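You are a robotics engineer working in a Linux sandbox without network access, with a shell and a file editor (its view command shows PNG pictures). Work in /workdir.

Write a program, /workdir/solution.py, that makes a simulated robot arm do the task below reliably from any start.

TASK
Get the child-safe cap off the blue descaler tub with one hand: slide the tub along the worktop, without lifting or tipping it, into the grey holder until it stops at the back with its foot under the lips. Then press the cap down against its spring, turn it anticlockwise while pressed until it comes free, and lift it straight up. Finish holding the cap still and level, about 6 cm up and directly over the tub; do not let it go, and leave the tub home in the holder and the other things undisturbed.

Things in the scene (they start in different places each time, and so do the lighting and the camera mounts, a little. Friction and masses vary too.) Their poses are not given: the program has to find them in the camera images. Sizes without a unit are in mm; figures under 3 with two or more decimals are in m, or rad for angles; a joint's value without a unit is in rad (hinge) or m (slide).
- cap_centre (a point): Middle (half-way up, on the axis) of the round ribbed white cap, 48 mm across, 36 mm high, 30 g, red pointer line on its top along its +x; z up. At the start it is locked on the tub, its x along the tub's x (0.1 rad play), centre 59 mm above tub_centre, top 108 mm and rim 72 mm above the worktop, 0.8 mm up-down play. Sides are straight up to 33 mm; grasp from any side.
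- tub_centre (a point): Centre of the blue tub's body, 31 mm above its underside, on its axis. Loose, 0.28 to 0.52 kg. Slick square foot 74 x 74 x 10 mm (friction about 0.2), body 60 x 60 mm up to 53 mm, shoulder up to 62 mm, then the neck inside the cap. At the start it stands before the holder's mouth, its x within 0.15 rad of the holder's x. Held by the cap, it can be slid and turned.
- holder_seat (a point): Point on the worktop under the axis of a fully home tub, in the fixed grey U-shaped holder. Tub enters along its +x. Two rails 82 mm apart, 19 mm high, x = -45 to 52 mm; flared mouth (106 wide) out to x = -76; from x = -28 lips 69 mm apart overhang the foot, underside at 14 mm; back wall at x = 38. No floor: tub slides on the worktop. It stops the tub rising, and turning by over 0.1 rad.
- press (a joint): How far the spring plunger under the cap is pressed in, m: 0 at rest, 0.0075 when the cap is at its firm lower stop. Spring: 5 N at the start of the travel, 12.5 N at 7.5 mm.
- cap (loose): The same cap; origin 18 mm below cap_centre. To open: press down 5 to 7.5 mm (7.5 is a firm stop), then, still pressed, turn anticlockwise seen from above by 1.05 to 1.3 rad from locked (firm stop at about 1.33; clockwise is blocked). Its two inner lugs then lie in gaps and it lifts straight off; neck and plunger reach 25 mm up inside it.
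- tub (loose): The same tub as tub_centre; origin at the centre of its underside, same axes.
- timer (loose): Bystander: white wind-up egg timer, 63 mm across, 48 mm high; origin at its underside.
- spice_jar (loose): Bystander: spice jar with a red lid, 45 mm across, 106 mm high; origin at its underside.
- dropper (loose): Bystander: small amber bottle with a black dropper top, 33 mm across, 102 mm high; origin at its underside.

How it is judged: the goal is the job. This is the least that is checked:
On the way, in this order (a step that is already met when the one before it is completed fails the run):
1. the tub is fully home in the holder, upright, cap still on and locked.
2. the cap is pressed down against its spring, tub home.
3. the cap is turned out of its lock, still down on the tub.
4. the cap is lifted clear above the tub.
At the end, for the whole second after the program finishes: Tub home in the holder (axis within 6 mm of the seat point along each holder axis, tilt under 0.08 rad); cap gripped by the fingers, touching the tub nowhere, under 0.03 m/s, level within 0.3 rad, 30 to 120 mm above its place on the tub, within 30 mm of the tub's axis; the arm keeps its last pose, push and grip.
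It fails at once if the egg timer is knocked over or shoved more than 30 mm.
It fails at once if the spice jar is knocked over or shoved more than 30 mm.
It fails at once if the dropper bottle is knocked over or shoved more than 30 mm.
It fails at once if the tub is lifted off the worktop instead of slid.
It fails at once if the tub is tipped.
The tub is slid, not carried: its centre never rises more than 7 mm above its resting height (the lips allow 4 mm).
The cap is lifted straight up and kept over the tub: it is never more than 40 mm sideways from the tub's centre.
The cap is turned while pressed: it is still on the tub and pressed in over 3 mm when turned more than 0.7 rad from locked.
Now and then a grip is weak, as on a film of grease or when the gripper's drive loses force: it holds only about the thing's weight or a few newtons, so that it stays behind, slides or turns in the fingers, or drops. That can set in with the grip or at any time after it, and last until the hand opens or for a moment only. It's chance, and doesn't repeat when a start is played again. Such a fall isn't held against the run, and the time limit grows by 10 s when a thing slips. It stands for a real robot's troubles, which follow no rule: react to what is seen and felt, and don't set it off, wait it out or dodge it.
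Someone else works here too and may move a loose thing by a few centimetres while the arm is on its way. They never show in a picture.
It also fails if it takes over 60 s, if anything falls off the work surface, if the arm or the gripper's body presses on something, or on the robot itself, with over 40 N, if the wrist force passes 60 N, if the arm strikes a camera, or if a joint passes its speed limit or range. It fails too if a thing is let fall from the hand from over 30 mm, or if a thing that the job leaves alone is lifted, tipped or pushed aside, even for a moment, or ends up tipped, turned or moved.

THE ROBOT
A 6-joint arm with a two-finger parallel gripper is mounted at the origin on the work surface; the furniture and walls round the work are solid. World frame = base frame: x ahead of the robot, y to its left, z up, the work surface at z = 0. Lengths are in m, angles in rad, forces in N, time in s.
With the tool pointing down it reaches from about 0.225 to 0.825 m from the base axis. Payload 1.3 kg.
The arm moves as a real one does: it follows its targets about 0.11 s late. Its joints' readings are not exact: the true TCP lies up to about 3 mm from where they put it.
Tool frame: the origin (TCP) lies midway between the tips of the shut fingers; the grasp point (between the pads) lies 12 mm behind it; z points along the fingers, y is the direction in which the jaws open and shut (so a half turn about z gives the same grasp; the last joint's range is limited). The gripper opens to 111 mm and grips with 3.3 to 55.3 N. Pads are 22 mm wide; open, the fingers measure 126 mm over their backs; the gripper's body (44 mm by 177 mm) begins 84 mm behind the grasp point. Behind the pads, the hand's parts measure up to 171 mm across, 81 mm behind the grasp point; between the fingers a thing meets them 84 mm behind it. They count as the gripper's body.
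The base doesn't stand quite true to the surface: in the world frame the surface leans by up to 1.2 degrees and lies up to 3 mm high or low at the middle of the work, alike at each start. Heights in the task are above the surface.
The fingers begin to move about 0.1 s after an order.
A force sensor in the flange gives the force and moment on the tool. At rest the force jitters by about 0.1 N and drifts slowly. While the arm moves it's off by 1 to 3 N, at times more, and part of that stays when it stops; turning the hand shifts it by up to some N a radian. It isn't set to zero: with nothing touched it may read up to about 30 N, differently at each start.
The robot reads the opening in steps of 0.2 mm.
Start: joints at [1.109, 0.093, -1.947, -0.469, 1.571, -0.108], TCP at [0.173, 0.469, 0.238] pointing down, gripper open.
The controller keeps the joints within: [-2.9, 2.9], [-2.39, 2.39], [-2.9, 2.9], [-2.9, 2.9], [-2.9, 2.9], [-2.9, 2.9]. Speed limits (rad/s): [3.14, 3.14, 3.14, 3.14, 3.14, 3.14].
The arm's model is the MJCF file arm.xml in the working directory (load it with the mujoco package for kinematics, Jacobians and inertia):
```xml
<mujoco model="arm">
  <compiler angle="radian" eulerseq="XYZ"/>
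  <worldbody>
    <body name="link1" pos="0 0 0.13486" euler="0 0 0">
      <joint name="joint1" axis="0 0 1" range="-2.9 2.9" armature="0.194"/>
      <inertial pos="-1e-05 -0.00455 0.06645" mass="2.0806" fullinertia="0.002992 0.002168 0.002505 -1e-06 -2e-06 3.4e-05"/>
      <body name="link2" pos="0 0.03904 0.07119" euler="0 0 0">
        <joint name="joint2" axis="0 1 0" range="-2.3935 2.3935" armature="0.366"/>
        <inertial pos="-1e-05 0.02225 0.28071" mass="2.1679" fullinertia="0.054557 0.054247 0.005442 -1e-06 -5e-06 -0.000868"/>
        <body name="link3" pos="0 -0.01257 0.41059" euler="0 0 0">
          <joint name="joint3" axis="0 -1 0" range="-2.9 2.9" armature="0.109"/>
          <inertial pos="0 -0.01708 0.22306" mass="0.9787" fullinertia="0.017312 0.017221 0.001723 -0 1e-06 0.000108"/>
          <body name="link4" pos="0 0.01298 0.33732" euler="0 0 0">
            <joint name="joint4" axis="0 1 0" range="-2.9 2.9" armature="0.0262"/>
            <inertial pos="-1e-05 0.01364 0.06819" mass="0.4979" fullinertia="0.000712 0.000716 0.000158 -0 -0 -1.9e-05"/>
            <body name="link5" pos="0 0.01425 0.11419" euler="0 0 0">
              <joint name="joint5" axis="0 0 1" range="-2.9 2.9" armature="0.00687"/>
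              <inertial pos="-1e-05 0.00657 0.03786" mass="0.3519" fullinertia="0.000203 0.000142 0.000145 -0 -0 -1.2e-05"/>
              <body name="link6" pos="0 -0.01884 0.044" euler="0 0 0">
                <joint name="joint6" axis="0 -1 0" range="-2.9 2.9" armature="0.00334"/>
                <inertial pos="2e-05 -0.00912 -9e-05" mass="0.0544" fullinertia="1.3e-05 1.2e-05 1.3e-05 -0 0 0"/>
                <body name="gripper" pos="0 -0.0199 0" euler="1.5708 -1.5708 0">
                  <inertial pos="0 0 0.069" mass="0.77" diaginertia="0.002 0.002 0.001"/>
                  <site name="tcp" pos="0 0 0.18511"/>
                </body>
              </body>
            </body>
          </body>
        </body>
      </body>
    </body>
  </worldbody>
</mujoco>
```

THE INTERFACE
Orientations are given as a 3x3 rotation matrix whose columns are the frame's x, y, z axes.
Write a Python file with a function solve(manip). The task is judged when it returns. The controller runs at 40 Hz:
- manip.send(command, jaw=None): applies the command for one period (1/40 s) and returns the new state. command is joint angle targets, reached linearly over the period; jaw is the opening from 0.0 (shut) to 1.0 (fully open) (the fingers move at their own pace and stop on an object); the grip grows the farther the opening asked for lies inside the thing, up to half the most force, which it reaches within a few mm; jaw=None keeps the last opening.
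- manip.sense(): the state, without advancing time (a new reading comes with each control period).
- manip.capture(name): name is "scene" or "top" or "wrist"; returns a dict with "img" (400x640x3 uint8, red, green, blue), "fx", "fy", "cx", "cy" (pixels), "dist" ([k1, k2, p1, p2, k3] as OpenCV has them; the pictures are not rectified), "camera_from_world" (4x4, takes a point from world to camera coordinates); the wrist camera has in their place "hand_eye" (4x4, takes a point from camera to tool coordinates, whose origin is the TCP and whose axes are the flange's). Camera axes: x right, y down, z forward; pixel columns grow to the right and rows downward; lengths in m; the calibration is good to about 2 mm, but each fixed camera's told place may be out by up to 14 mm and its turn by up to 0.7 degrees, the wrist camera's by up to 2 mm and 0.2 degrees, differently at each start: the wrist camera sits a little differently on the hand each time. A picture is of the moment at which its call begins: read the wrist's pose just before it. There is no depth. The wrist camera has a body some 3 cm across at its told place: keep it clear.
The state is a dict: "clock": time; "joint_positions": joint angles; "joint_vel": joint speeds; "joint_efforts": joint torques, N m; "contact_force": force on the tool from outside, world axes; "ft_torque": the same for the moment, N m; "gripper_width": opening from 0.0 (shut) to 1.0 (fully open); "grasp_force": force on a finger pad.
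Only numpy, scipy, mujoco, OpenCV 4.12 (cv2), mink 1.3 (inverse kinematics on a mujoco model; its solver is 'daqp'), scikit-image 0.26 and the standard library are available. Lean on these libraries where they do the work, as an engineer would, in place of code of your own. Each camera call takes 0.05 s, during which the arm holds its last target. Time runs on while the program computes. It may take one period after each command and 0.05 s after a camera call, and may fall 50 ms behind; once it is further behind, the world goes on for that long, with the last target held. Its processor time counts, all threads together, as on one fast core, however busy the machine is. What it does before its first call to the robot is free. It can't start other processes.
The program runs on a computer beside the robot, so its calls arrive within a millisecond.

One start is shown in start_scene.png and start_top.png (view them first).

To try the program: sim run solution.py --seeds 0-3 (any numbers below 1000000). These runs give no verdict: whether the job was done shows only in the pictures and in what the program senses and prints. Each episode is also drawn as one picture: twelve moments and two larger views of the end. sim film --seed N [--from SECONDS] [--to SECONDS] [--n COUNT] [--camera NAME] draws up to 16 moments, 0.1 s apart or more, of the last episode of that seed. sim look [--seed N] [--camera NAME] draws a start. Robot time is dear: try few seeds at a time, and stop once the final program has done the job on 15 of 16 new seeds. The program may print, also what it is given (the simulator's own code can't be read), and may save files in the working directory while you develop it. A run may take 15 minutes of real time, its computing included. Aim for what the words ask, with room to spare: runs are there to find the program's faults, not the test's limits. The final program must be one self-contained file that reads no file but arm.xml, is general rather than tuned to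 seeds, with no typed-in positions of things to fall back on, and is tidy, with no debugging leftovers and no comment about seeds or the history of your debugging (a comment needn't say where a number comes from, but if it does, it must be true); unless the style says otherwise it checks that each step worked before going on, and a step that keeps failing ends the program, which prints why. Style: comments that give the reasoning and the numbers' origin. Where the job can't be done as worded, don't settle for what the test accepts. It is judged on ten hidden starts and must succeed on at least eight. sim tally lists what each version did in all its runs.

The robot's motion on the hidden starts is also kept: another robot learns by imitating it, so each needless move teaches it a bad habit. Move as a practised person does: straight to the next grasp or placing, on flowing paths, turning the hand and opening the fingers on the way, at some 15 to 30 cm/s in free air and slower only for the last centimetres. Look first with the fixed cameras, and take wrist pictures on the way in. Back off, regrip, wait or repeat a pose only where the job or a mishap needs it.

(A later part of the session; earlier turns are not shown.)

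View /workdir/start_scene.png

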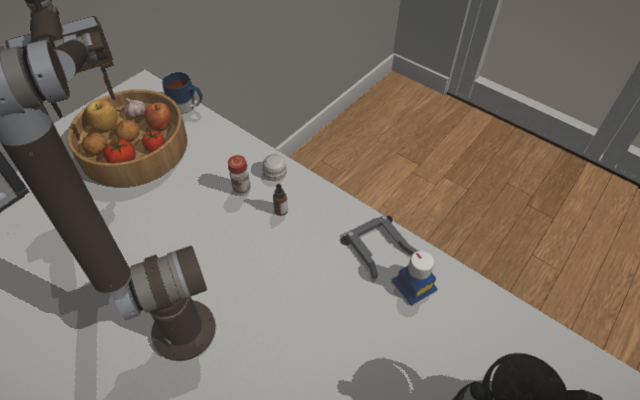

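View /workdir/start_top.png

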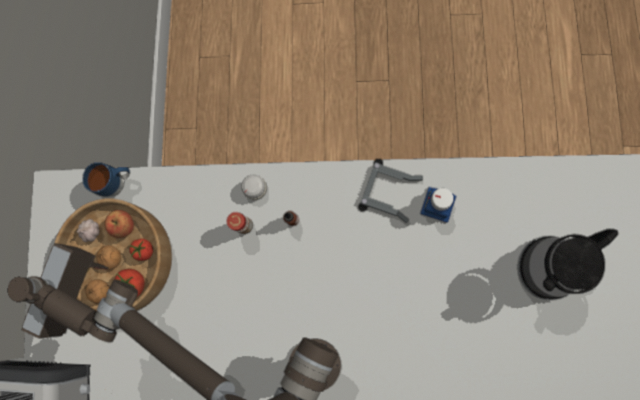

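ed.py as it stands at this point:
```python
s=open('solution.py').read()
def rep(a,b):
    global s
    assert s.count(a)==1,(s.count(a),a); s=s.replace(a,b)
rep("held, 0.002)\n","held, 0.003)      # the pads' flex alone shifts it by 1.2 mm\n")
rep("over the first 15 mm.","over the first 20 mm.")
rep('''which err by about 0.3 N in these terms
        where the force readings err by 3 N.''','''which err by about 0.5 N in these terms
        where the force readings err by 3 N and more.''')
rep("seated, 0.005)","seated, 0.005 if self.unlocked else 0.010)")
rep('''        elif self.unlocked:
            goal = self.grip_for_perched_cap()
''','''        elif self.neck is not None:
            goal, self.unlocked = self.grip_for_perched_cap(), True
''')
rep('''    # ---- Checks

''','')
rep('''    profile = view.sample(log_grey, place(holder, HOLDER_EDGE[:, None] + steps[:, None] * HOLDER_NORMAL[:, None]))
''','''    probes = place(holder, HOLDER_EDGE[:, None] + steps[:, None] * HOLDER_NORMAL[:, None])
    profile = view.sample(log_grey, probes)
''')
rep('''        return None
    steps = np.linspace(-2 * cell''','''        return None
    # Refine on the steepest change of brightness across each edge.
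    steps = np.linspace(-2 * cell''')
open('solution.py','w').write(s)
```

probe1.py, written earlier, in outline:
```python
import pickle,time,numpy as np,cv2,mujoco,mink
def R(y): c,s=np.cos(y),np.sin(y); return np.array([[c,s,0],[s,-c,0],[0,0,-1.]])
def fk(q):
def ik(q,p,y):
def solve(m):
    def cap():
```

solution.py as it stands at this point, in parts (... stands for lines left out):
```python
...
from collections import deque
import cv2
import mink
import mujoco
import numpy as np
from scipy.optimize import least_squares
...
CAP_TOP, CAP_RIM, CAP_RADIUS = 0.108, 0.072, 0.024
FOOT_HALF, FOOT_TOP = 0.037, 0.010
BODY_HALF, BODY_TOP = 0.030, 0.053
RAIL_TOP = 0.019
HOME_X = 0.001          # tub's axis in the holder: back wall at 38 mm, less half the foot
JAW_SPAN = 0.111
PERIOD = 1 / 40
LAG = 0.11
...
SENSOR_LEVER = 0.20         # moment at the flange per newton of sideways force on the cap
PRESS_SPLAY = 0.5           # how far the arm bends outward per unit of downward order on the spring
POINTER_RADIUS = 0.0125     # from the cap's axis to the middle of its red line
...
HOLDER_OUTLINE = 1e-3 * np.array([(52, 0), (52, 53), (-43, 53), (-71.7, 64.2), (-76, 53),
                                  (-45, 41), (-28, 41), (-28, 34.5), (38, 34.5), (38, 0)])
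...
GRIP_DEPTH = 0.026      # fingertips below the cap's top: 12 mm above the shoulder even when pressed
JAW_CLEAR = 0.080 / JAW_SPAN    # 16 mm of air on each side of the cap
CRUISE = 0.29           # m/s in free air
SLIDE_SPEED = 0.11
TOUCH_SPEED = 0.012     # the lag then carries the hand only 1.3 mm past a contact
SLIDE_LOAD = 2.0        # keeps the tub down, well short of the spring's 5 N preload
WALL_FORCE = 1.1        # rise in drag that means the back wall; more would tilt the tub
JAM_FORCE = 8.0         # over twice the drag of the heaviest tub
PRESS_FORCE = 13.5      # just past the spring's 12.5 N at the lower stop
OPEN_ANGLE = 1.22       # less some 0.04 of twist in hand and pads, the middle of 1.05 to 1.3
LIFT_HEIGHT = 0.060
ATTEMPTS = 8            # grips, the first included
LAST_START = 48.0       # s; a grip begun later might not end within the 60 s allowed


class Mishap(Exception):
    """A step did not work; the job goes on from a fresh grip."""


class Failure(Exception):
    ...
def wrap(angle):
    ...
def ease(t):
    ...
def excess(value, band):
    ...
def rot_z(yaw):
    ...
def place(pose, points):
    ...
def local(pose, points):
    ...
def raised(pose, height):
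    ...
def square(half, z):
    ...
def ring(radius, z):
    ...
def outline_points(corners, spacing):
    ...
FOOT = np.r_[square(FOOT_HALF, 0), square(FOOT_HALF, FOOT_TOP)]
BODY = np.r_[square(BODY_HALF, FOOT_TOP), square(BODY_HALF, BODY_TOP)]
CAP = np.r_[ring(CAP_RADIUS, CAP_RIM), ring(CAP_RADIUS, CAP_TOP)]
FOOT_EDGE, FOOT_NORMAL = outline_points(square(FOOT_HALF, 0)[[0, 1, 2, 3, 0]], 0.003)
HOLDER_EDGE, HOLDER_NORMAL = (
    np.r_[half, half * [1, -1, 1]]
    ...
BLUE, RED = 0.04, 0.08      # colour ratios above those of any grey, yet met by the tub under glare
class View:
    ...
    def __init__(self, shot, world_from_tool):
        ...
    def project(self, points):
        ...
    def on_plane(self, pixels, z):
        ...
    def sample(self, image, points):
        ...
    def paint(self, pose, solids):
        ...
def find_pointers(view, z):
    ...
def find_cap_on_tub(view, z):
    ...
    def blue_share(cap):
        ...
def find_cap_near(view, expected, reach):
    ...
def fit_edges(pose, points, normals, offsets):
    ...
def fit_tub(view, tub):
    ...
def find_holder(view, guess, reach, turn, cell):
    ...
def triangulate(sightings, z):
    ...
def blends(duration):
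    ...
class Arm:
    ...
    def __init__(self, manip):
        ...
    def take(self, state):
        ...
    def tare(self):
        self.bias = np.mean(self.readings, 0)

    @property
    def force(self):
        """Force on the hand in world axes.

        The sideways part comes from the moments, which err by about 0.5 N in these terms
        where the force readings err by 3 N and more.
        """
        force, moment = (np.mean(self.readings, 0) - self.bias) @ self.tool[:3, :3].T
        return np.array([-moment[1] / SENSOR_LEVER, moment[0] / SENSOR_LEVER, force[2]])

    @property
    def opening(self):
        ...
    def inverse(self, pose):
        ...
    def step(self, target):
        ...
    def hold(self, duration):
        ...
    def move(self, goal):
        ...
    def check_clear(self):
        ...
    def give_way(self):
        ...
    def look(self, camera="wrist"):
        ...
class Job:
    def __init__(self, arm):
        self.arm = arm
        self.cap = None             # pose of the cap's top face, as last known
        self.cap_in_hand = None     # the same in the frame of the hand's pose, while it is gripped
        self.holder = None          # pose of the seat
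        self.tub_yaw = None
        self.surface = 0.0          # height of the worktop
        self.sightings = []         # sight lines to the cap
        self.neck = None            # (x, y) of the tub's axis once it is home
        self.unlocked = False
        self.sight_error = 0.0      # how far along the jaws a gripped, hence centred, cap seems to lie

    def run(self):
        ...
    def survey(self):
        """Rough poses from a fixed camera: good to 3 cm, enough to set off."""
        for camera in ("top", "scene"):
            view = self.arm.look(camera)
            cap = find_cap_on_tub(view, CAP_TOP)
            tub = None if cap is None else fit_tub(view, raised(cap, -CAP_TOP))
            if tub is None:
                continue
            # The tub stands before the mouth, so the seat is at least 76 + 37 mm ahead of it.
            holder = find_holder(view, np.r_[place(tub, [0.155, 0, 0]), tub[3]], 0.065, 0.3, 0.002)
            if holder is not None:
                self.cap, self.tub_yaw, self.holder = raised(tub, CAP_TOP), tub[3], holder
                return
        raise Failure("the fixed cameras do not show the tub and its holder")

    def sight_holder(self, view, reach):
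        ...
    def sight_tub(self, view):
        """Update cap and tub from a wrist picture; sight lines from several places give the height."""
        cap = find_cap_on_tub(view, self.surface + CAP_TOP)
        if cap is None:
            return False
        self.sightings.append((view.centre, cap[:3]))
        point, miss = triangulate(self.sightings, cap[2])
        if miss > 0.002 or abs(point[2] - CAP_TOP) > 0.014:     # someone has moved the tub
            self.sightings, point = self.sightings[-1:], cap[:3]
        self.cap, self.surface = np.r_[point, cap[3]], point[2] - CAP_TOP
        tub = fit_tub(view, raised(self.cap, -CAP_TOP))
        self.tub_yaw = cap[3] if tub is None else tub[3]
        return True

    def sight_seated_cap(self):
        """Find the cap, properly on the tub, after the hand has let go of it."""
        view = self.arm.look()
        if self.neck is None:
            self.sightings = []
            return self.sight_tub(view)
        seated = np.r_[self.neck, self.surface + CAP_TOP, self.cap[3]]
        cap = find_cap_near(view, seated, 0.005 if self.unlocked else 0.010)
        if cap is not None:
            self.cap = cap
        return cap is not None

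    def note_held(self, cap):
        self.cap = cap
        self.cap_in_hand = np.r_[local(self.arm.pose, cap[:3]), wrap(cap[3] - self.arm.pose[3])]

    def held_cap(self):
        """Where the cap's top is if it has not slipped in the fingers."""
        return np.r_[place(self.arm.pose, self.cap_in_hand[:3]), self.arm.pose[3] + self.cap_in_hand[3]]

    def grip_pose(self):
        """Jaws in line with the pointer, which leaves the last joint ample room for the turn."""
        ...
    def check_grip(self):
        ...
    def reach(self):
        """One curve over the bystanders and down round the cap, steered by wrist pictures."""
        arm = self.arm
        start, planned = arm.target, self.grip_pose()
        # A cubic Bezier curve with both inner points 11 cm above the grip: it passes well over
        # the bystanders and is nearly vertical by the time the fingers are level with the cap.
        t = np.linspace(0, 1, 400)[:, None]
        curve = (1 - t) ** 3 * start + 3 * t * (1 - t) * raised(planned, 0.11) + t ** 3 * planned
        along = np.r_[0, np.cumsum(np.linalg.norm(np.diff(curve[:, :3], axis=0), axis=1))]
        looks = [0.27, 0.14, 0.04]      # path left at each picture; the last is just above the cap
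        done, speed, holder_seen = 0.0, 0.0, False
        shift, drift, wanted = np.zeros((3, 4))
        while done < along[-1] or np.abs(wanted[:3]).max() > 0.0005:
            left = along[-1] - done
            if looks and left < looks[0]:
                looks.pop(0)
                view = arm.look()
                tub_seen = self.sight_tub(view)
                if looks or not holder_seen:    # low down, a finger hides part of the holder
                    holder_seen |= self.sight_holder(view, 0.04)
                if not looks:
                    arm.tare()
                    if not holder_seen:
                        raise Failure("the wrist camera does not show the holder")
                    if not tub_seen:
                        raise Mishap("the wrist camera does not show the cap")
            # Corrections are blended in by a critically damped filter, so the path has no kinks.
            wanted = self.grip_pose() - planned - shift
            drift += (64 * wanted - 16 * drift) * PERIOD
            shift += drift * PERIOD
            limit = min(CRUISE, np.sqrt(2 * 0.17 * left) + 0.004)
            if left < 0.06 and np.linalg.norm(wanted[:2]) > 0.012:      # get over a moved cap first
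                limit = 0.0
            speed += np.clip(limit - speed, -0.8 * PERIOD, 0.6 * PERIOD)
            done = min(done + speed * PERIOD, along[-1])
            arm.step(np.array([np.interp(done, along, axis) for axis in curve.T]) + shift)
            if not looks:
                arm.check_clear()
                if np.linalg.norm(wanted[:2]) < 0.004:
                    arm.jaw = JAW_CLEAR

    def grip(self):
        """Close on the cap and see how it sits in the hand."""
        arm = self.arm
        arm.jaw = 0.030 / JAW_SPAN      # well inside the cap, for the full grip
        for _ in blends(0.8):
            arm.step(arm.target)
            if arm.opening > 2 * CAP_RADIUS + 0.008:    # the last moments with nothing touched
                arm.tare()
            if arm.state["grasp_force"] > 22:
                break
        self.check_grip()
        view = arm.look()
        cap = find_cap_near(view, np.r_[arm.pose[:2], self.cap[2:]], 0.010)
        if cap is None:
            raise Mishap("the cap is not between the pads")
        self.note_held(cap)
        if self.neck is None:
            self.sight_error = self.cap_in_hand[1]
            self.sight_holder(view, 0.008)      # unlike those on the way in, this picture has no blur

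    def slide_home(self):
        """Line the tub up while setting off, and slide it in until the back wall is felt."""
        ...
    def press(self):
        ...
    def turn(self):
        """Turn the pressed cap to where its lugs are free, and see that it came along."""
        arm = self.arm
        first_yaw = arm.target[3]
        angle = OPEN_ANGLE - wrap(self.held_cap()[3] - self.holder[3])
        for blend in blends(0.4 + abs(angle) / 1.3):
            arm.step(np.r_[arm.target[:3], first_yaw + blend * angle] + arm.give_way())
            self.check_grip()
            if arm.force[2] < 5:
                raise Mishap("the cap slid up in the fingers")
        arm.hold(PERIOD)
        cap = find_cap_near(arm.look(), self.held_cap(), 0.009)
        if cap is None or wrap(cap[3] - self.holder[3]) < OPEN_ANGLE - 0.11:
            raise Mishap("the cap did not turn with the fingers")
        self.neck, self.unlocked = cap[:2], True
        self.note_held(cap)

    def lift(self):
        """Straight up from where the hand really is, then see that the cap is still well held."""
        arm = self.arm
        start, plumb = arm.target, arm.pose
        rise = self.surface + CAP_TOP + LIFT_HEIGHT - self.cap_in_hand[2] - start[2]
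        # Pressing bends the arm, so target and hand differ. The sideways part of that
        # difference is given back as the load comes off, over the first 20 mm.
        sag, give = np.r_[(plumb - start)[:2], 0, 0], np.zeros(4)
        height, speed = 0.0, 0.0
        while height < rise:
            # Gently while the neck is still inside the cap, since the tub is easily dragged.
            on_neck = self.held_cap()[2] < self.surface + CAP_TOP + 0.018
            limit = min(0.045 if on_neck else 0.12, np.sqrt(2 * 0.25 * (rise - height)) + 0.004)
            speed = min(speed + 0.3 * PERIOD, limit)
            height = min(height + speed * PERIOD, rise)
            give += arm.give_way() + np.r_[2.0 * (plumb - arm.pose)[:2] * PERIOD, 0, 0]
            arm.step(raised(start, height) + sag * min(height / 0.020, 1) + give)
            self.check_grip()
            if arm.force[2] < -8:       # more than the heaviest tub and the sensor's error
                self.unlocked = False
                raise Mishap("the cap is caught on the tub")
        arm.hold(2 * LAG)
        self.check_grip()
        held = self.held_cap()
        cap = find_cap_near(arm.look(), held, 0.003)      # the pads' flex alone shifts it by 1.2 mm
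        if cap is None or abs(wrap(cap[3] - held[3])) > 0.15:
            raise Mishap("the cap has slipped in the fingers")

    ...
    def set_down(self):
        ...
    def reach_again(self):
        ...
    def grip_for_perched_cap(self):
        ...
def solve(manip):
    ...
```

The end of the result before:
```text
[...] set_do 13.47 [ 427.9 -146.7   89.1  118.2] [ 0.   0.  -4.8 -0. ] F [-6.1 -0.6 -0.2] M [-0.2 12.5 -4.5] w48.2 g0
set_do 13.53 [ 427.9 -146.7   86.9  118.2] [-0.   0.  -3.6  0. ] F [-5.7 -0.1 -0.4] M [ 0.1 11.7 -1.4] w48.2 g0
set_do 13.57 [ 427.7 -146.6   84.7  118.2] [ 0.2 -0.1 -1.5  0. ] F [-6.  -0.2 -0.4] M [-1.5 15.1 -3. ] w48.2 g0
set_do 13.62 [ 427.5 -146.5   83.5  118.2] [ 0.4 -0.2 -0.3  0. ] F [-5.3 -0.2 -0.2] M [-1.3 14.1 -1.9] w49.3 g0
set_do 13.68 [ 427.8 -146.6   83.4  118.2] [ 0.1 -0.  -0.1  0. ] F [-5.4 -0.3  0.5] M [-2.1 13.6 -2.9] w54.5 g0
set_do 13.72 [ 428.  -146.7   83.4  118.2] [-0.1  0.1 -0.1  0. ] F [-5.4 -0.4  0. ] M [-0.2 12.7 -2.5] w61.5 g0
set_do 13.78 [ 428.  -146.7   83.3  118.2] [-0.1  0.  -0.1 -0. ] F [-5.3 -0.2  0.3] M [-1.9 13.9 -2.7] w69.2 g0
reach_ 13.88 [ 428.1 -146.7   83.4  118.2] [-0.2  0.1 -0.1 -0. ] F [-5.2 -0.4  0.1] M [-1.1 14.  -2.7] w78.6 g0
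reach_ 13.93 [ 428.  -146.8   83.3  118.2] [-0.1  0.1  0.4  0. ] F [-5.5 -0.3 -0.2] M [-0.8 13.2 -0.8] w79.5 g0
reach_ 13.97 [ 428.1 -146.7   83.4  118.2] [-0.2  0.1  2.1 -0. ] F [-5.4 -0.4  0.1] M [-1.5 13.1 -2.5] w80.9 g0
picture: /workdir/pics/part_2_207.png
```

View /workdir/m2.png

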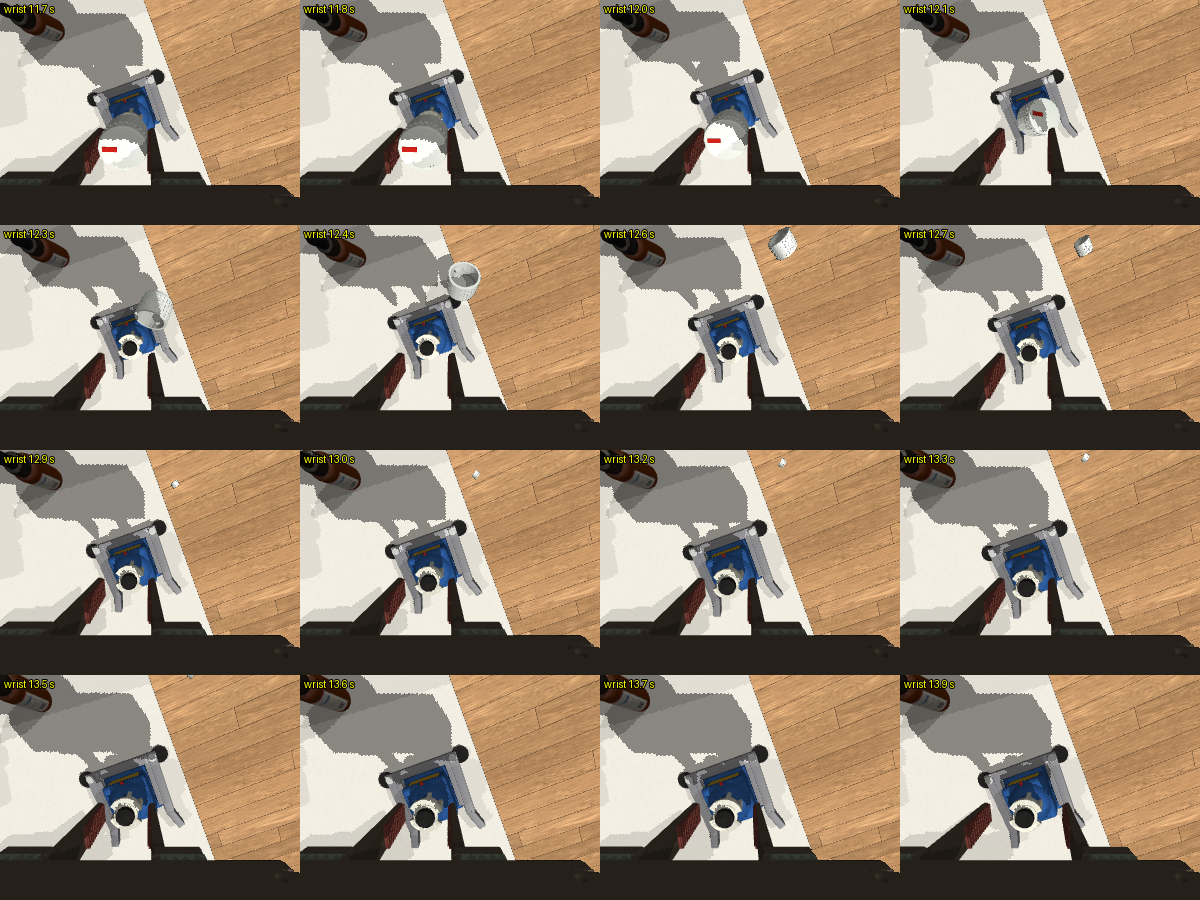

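```bash
cd /workdir; cat > ed.py <<'E'
s=open('solution.py').read()
def rep(a,b):
    global s
    assert s.count(a)==1,(s.count(a),a); s=s.replace(a,b)
rep('''        cap = find_cap_near(arm.look(), self.held_cap(), 0.009)
''','''        held = self.held_cap()
        cap = find_cap_near(arm.look(), held, 0.009)
''')
rep('''        self.neck, self.unlocked = cap[:2], True
        self.note_held(cap)
''','''        self.neck, self.unlocked = held[:2], True
        if np.linalg.norm(cap[:2] - held[:2]) > SLIP_SHIFT:
            raise Mishap("the cap slid up in the fingers")
''')
rep("held, 0.003)      # the pads' flex alone shifts it by 1.2 mm\n","held, SLIP_SHIFT)\n")
rep('LIFT_HEIGHT = 0.060\n','''LIFT_HEIGHT = 0.060
SLIP_SHIFT = 0.003      # apparent shift of a held cap that means a slip; the pads' flex gives 1.2 mm
''')
rep('''    def note_held(self, cap):
        self.cap = cap
        self.cap_in_hand = np.r_[local(self.arm.pose, cap[:3]), wrap(cap[3] - self.arm.pose[3])]

''','')
rep('''        self.note_held(cap)
''','''        self.cap = cap
        self.cap_in_hand = np.r_[local(arm.pose, cap[:3]), wrap(cap[3] - arm.pose[3])]
''')
rep('''which err by about 0.5 N in these terms
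        where the force readings err by 3 N and more.''','''which mostly err by under 1 N in these terms
        where the force readings err by several.''')
open('solution.py','w').write(s)
E
python ed.py; sim run solution.py --seeds 1000-1003 | grep -v drawn; sim run solution.py --seeds 1004-1007 | grep -v drawn; ls -t pics | head -3; cp pics/film_*_1003.png m2.png
```

View /workdir/m2.png

```text
seed 1000: ran (12.37 s, 0.2 s of it while the program computed)
  peaks (forces smoothed over 0.04 s; joint_speed as a share of its limit): {'wrist_N': 20.81, 'joint_speed': 0.54}
  printed:
    Done: the tub is home and the cap is held above it.
seed 1001: ran (12.7 s)
  peaks (forces smoothed over 0.04 s; joint_speed as a share of its limit): {'wrist_N': 18.42, 'joint_speed': 0.53}
  printed:
    Done: the tub is home and the cap is held above it.
seed 1002: ran (12.65 s, 0.17 s of it while the program computed)
  peaks (forces smoothed over 0.04 s; joint_speed as a share of its limit): {'wrist_N': 21.78, 'joint_speed': 0.53}
  printed:
    Done: the tub is home and the cap is held above it.
seed 1003: ran (12.23 s, 0.16 s of it while the program computed)
  peaks (forces smoothed over 0.04 s; joint_speed as a share of its limit): {'wrist_N': 18.81, 'joint_speed': 0.54}
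  printed:
    Done: the tub is home and the cap is held above it.
4 run
seed 1004: ran (12.4 s, 0.05 s of it while the program computed)
  peaks (forces smoothed over 0.04 s; joint_speed as a share of its limit): {'wrist_N': 19.8, 'joint_speed': 0.54}
  printed:
    Done: the tub is home and the cap is held above it.
seed 1005: ran (12.07 s, 0.07 s of it while the program computed)
  peaks (forces smoothed over 0.04 s; joint_speed as a share of its limit): {'wrist_N': 23.58, 'joint_speed': 0.53}
  printed:
    Done: the tub is home and the cap is held above it.
seed 1006: ran (11.9 s)
  peaks (forces smoothed over 0.04 s; joint_speed as a share of its limit): {'wrist_N': 20.93, 'joint_speed': 0.53}
  printed:
    Done: the tub is home and the cap is held above it.
seed 1007: ran (11.89 s, 0.17 s of it while the program computed)
  peaks (forces smoothed over 0.04 s; joint_speed as a share of its limit): {'wrist_N': 21.62, 'joint_speed': 0.54}
  printed:
    Done: the tub is home and the cap is held above it.
4 run
film_33_1007.png
film_33_1006.png
film_33_1005.png
```

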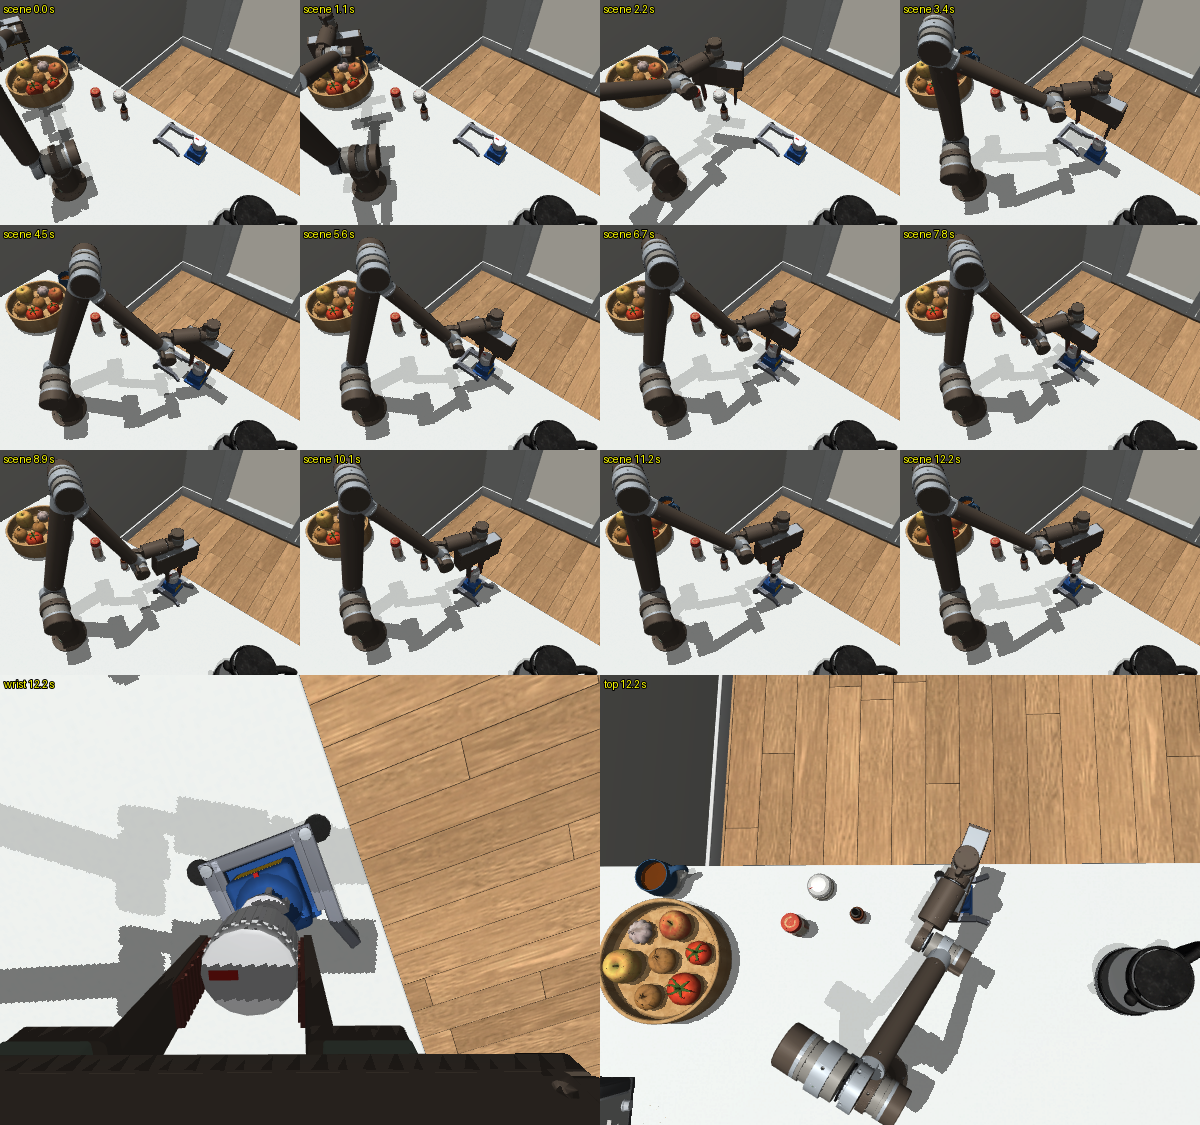

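```bash
cd /workdir; cat > a7.py <<'E'
import pickle,glob,time,numpy as np,cv2,solution as S
from probe1 import fk
cv2.setNumThreads(1)
for f in sorted(glob.glob('data/r_*')):
    L=pickle.load(open(f,'rb'))['log'];t=np.array([0]+[l[3]['clock'] for l in L]);g=np.diff(t)
    print(f[-11:-4],[(L[i][0],round(t[i],2),round(g[i],3)) for i in np.nonzero(g>.076)[0]])
d=pickle.load(open(f,'rb'))
for p,n,s,c in d['shots'][1:5]:
    T=fk(s['joint_positions']);t=[time.process_time()]
    v=S.View(c,T);t.append(time.process_time());cap=S.find_cap_on_tub(v,.112);t.append(time.process_time());S.fit_tub(v,S.raised(cap,-.108));t.append(time.process_time())
    S.find_holder(v,np.array([.4277,-.149,.003,1.51]),.04,.04,.0015);t.append(time.process_time());print(np.round(np.diff(t)*1e3,1))
E
python a7.py; OMP_NUM_THREADS=1 OPENBLAS_NUM_THREADS=1 python a7.py | tail -4
```

```text
407.203 []
860.593 [('reach', np.float64(0.0), np.float64(0.133))]
989.784 []
117.006 []
117.276 []
117.407 []
117.709 []
154.822 []
157.041 []
229.260 []
273.664 []
324.966 []
402.766 []
600.002 []
645.617 [('grip_for_perched_cap', np.float64(12.4), np.float64(0.125))]
701.361 []
851.272 [('grip_for_perched_cap', np.float64(13.68), np.float64(0.125))]
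892.726 []
[ 6.5  9.6  8.5 16.5]
[ 4.2  6.2  7.4 11.4]
[ 4.1  6.3  6.8 11.3]
[ 3.5  5.3  7.1 11.2]
[ 7.2 10.7  8.8 14.4]
[ 4.2  7.4  8.2 13. ]
[ 8.9 19.   7.4 13.1]
[ 3.7  6.1  7.6 12.3]
```

```bash
cd /workdir; (cat solution.py; cat <<'E'

import time
class Stop(Exception): pass
class Tm:
    def __init__(s,m): s.m=m;s.t=time.process_time();s.c=0
    def call(s,n,*a):
        d=time.process_time()-s.t
        r=getattr(s.m,n)(*a)
        if 'clock' in r:
            if d>.02 or r['clock']-s.c>.076: print(n,'cpu before %.3f clock %.3f->%.3f'%(d,s.c,r['clock']))
            s.c=r['clock']
            if s.c>4.7: raise Stop
        s.t=time.process_time();return r
    def sense(s): return s.call('sense')
    def send(s,*a): return s.call('send',*a)
    def capture(s,n): return s.call('capture',n)
_solve=solve
def solve(m):
    try:_solve(Tm(m))
    except Stop: pass
E
) > dev_t.py; sim run dev_t.py --seeds 1000,1002,1003 | grep -v -e drawn -e peaks
```

```text
seed 1000: ran (6.02 s, 0.07 s of it while the program computed)
  printed:
    send cpu before 0.048 clock 0.000->0.075
    send cpu before 0.080 clock 2.225->2.300
    send cpu before 0.204 clock 2.775->2.917
    send cpu before 0.085 clock 3.467->3.542
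    send cpu before 0.080 clock 4.417->4.492
seed 1002: ran (6.02 s)
  printed:
    send cpu before 0.048 clock 0.000->0.075
    send cpu before 0.056 clock 2.400->2.475
    send cpu before 0.040 clock 2.950->3.025
seed 1003: ran (6.02 s)
  printed:
    send cpu before 0.052 clock 0.000->0.075
    send cpu before 0.046 clock 2.375->2.450
    send cpu before 0.028 clock 2.925->3.000
    send cpu before 0.020 clock 4.500->4.575
3 run
```

```bash
cd /workdir; cat > ed.py <<'E'
s=open('solution.py').read()
def rep(a,b):
    global s
    assert s.count(a)==1,(s.count(a),a); s=s.replace(a,b)
rep('''        self.sightings = []         # sight lines to the cap
''','''        self.sightings = []         # sight lines to the cap
        self.views = []             # wrist pictures from the way in, until the holder is found in one
''')
rep("self.cap, self.tub_yaw, self.holder = raised(tub, CAP_TOP), tub[3], holder","self.cap, self.holder = raised(tub, CAP_TOP), holder")
rep('''"""Update cap and tub from a wrist picture; sight''','''"""Place the cap from a wrist picture; sight''')
rep('''        tub = fit_tub(view, raised(self.cap, -CAP_TOP))
        self.tub_yaw = cap[3] if tub is None else tub[3]
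        return True''','''        return True''')
rep("done, speed, holder_seen = 0.0, 0.0, False","done, speed = 0.0, 0.0")
rep('''                view = arm.look()
                tub_seen = self.sight_tub(view)
                if looks or not holder_seen:    # low down, a finger hides part of the holder
                    holder_seen |= self.sight_holder(view, 0.04)
                if not looks:
                    arm.tare()
                    if not holder_seen:
                        raise Failure("the wrist camera does not show the holder")
                    if not tub_seen:
''','''                self.views.append(arm.look())
                seen = self.sight_tub(self.views[-1])
                if not looks:
                    arm.tare()
                    if not seen:
''')
rep('''        for _ in blends(0.8):
            arm.step(arm.target)
''','''        if self.views:
            # This search would stall the arm in flight, so it is done while the fingers close.
            # The middle picture is tried first: it is close, yet no finger hides the holder.
            arm.hold(PERIOD)
            if not any(self.sight_holder(self.views[i], 0.04) for i in (1, 0, 2)):
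                raise Failure("the wrist camera does not show the holder")
            self.views = []
        for _ in blends(0.8):
            arm.step(arm.target)
''')
rep('''            self.sight_holder(view, 0.008)      # unlike those on the way in, this picture has no blur
''','''            self.sight_holder(view, 0.008)      # unlike those on the way in, this picture has no blur
            tub = fit_tub(view, raised(cap, -CAP_TOP))
            self.tub_yaw = cap[3] if tub is None else tub[3]
''')
rep("self.sight_tub(","self.sight_tub(") if False else None
open('solution.py','w').write(s)
E
python ed.py; python - <<'E'
import pickle,glob,re,numpy as np,solution as S
from probe1 import fk
for f in sorted(glob.glob('data/r_*')):
    d=pickle.load(open(f,'rb'));E=[x for x in d['ev'] if x.startswith('grip t')]
    for e,(p,n,s,c) in zip(E,[x for x in d['shots'] if x[0]=='grip']):
        cap=np.array(re.search(r'cap \[(.*?)\]',e).group(1).split(),float)/1e3;ty=float(re.search(r'tubyaw (\S+)',e).group(1))/1e3
        if abs(cap[3]-ty)>.3: continue
        t=S.fit_tub(S.View(c,fk(s['joint_positions'])),S.raised(cap,-.108));print(None if t is None else round(t[3]-ty,3),end=' ')
E
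```

```text
0.001 0.004 0.002 0.002 0.001 0.002 0.001 0.002 0.001 0.003 0.041 0.001 0.003 -0.002 0.002 0.001 0.003 0.001 -0.005 0.0 0.001 -0.009
```

```bash
cd /workdir; python - <<'E'
s=open('solution.py').read()
a='''            arm.hold(PERIOD)
            if not any('''
assert s.count(a)==1
open('solution.py','w').write(s.replace(a,'''            arm.hold(PERIOD)
            arm.tare()
            if not any('''))
E
for r in 2000-2003 2004-2007; do sim run solution.py --seeds $r | grep -v -e drawn -e printed; done
```

```text
seed 2000: ran (12.67 s, 0.68 s of it while the program computed)
  peaks (forces smoothed over 0.04 s; joint_speed as a share of its limit): {'wrist_N': 18.8, 'joint_speed': 0.53}
    Done: the tub is home and the cap is held above it.
seed 2001: ran (13.13 s, 0.71 s of it while the program computed)
  peaks (forces smoothed over 0.04 s; joint_speed as a share of its limit): {'wrist_N': 18.71, 'joint_speed': 0.53}
    Done: the tub is home and the cap is held above it.
seed 2002: ran (14.11 s, 0.71 s of it while the program computed)
  peaks (forces smoothed over 0.04 s; joint_speed as a share of its limit): {'wrist_N': 21.98, 'joint_speed': 0.54}
    Mishap at 9.3 s: the cap slid up in the fingers.
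    Done: the tub is home and the cap is held above it.
seed 2003: ran (13.97 s, 0.78 s of it while the program computed)
  peaks (forces smoothed over 0.04 s; joint_speed as a share of its limit): {'wrist_N': 19.09, 'joint_speed': 0.54}
    Mishap at 5.2 s: the grip is weak.
    Done: the tub is home and the cap is held above it.
4 run
seed 2004: ran (12.2 s)
  peaks (forces smoothed over 0.04 s; joint_speed as a share of its limit): {'wrist_N': 18.69, 'joint_speed': 0.53}
    Done: the tub is home and the cap is held above it.
seed 2005: ran (12.52 s, 0.19 s of it while the program computed)
  peaks (forces smoothed over 0.04 s; joint_speed as a share of its limit): {'wrist_N': 20.61, 'joint_speed': 0.54}
    Done: the tub is home and the cap is held above it.
seed 2006: ran (12.39 s, 0.29 s of it while the program computed)
  peaks (forces smoothed over 0.04 s; joint_speed as a share of its limit): {'wrist_N': 19.01, 'joint_speed': 0.54}
    Done: the tub is home and the cap is held above it.
seed 2007: ran (16.01 s, 0.21 s of it while the program computed)
  peaks (forces smoothed over 0.04 s; joint_speed as a share of its limit): {'wrist_N': 18.19, 'joint_speed': 0.53}
    Mishap at 8.0 s: the fingers slid down the cap.
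    Done: the tub is home and the cap is held above it.
4 run
```

```bash
cd /workdir; cat > a8.py <<'E'
import pickle,glob,time,resource,numpy as np,cv2,solution as S
from probe1 import fk
cv2.setNumThreads(1)
d=pickle.load(open(sorted(glob.glob('data/r_*'))[-1],'rb'));p,n,s,c=d['shots'][2];T=fk(s['joint_positions']);o=[];keep=[]
for i in range(30):
    t=time.process_time();v=S.View(c,T);S.find_cap_on_tub(v,.112);keep.append(v);t1=time.process_time();S.find_holder(v,np.array([.4277,-.149,.003,1.51]),.04,.04,.0015);o.append((t1-t,time.process_time()-t1));time.sleep(.05)
print(np.round(np.percentile(o,[50,100],axis=0)*1e3,1).tolist())
E
python a8.py; for i in 1 2 3 4; do python a8.py & done; wait
for r in 2008-2009 2010-2011 2012-2013 2014-2015; do sim run solution.py --seeds $r | grep -v -e drawn -e printed; done
python -c "
import cv2,glob,numpy as np
T=[];U=[]
for s in range(2000,2016):
    im=cv2.imread(glob.glob(f'pics/film_*_{s}.png')[-1]);a=cv2.resize(im[790:1040,150:400],(400,400),interpolation=cv2.INTER_CUBIC);cv2.putText(a,str(s),(5,25),0,.8,(0,0,255),2);T.append(a)
    U.append(np.hstack([im[40:190,60:260],im[490:640,960:1160]]))
cv2.imwrite('m.png',np.vstack([np.hstack(T[i:i+4]) for i in range(0,16,4)]));cv2.imwrite('m2.png',np.vstack([np.hstack(U[i:i+4]) for i in range(0,16,4)]))"
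```

View /workdir/m.png

View /workdir/m2.png

```text
[[12.5, 12.9], [17.0, 16.0]]
[[11.0, 11.0], [14.7, 16.6]]
[[10.0, 10.0], [14.3, 16.1]]
[[11.4, 11.2], [15.9, 17.6]]
[[12.7, 13.5], [20.4, 17.5]]
seed 2008: ran (12.05 s)
  peaks (forces smoothed over 0.04 s; joint_speed as a share of its limit): {'wrist_N': 18.85, 'joint_speed': 0.54}
    Done: the tub is home and the cap is held above it.
seed 2009: ran (12.1 s)
  peaks (forces smoothed over 0.04 s; joint_speed as a share of its limit): {'wrist_N': 18.53, 'joint_speed': 0.54}
    Done: the tub is home and the cap is held above it.
2 run
seed 2010: ran (11.95 s)
  peaks (forces smoothed over 0.04 s; joint_speed as a share of its limit): {'wrist_N': 20.21, 'joint_speed': 0.54}
    Done: the tub is home and the cap is held above it.
seed 2011: ran (12.47 s)
  peaks (forces smoothed over 0.04 s; joint_speed as a share of its limit): {'wrist_N': 18.36, 'joint_speed': 0.53}
    Done: the tub is home and the cap is held above it.
2 run
seed 2012: ran (12.25 s)
  peaks (forces smoothed over 0.04 s; joint_speed as a share of its limit): {'wrist_N': 21.34, 'joint_speed': 0.53}
    Done: the tub is home and the cap is held above it.
seed 2013: ran (12.25 s)
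  peaks (forces smoothed over 0.04 s; joint_speed as a share of its limit): {'wrist_N': 20.36, 'joint_speed': 0.53}
    Done: the tub is home and the cap is held above it.
2 run
seed 2014: ran (11.97 s)
  peaks (forces smoothed over 0.04 s; joint_speed as a share of its limit): {'wrist_N': 20.34, 'joint_speed': 0.53}
    Done: the tub is home and the cap is held above it.
seed 2015: ran (12.35 s)
  peaks (forces smoothed over 0.04 s; joint_speed as a share of its limit): {'wrist_N': 18.55, 'joint_speed': 0.53}
    Done: the tub is home and the cap is held above it.
2 run
```

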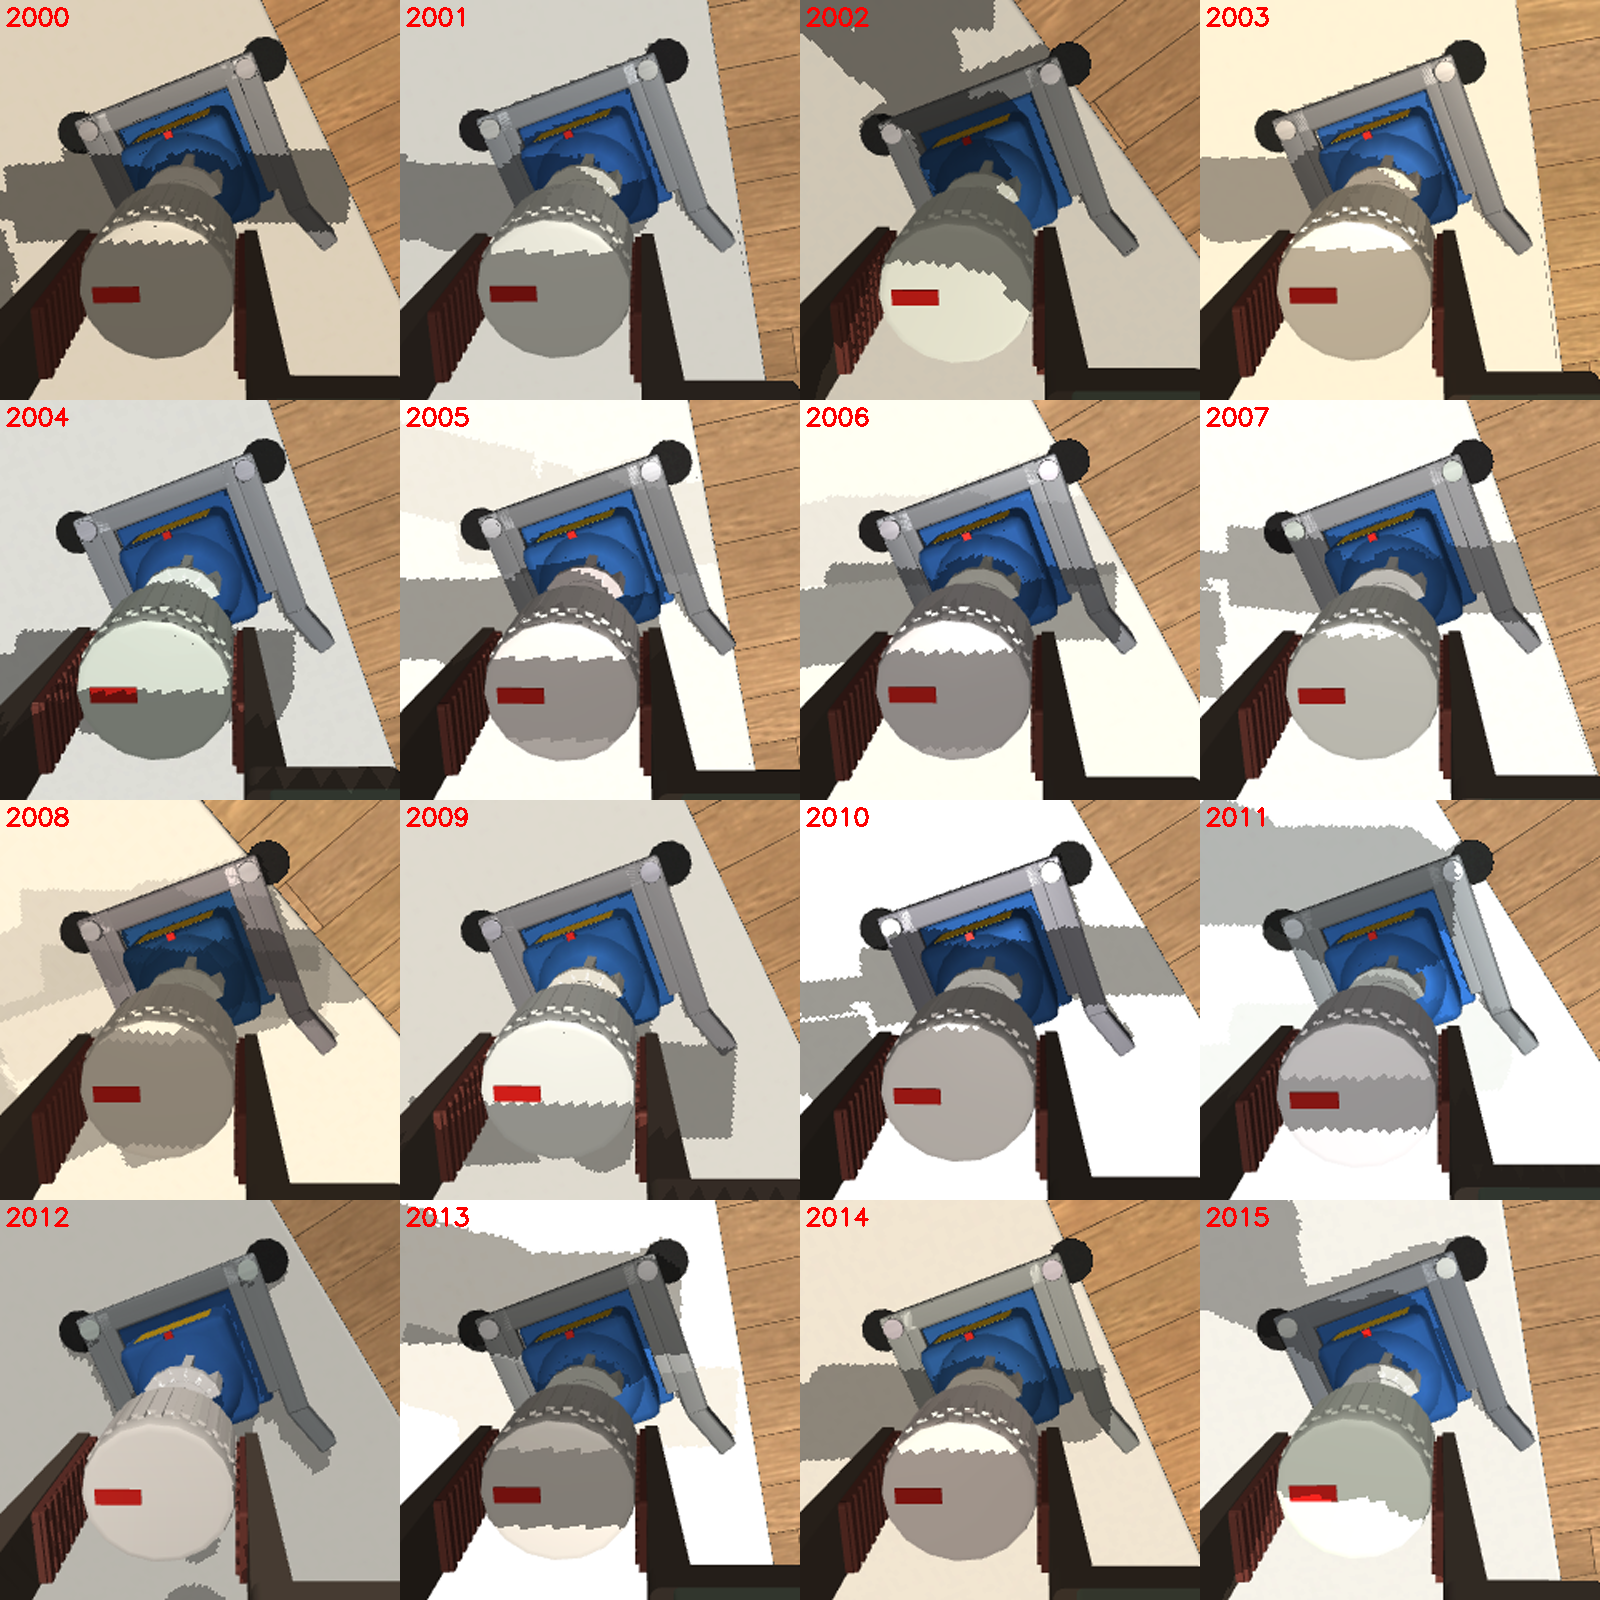

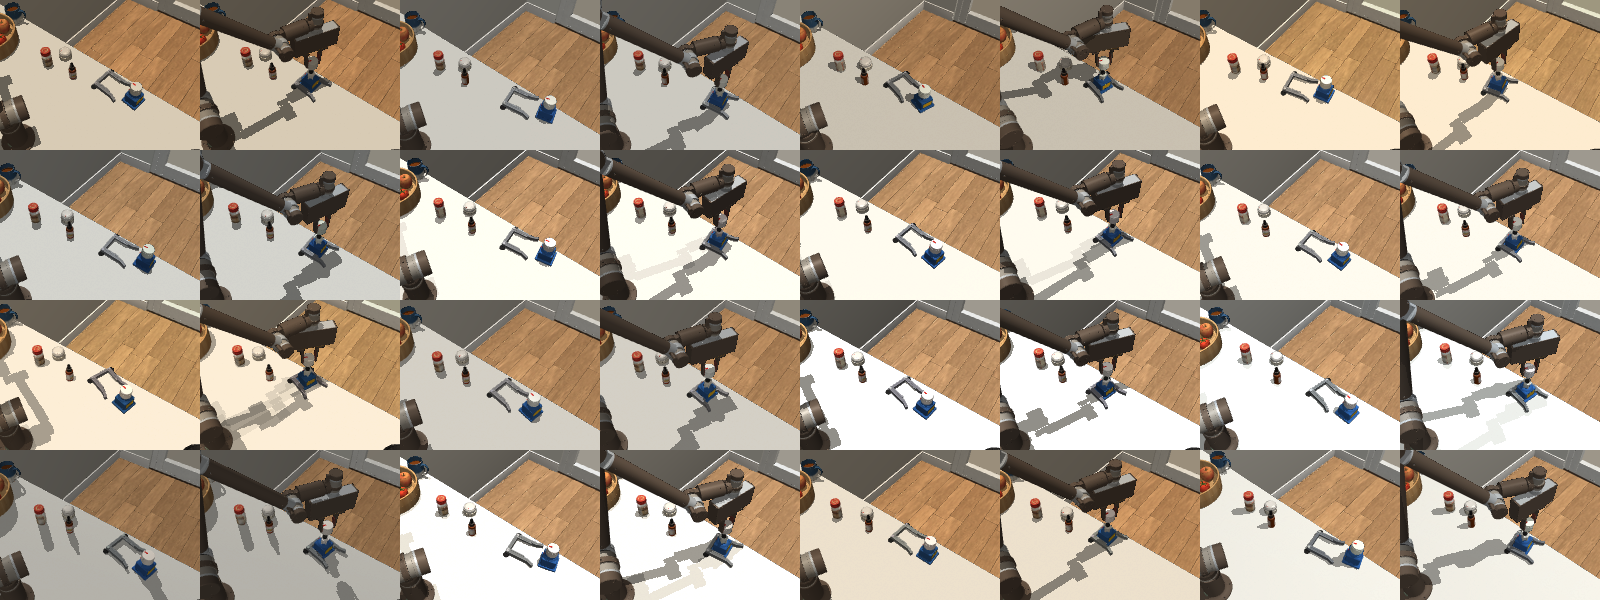

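```bash
cd /workdir; sim tally; grep -n -i -E "seed|debug|pickle|open\(" solution.py; wc -l solution.py; mkdir -p scratch; mv a?.py dev*.py ed.py f.txt fbase.txt m*.png mkdev.py probe?.py show.py summ.py vis.py data looks scratch/; rm -rf __pycache__; ls
```

```text
versions 1-6: 15 runs
version 7, dev_a.py: 1 runs, on seeds 200; peak wrist force 20 N, highest fall 0 mm, largest shift of a thing to be left alone 0 mm
version 8, dev_b.py: 1 runs, on seeds 201; peak wrist force 21 N, highest fall 21 mm, largest shift of a thing to be left alone 0 mm
version 9, dev_c.py: 1 runs, on seeds 202; peak wrist force 19 N, highest fall 29 mm, largest shift of a thing to be left alone 0 mm
version 10, dev_d.py: 1 runs, on seeds 203; peak wrist force 20 N, highest fall 2 mm, largest shift of a thing to be left alone 0 mm
version 11, dev_b.py: 1 runs, on seeds 201; peak wrist force 22 N, highest fall 0 mm, largest shift of a thing to be left alone 0 mm
version 12, dev_c.py: 2 runs, on seeds 202,205; peak wrist force 22 N, highest fall 23 mm, largest shift of a thing to be left alone 0 mm
version 13, dev_e.py: 1 runs, on seeds 204; peak wrist force 18 N, highest fall 0 mm, largest shift of a thing to be left alone 0 mm
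version 14, dev_b.py: 1 runs, on seeds 206; peak wrist force 20 N, highest fall 6 mm, largest shift of a thing to be left alone 0 mm
version 15, dev_c.py: 1 runs, on seeds 207; peak wrist force 19 N, highest fall 847 mm, largest shift of a thing to be left alone 0 mm
version 16, solution.py: 8 runs, on seeds 1000-1007; peak wrist force 24 N, highest fall 0 mm, largest shift of a thing to be left alone 0 mm
version 17, dev_t.py: 3 runs, on seeds 1000,1002-1003; peak wrist force 6 N, highest fall 0 mm, largest shift of a thing to be left alone 0 mm
version 18, solution.py as it stands: 16 runs, on seeds 2000-2015; peak wrist force 22 N, highest fall 0 mm, largest shift of a thing to be left alone 0 mm
760 solution.py
arm.xml
pics
scratch
solution.py
start_scene.png
start_top.png
```

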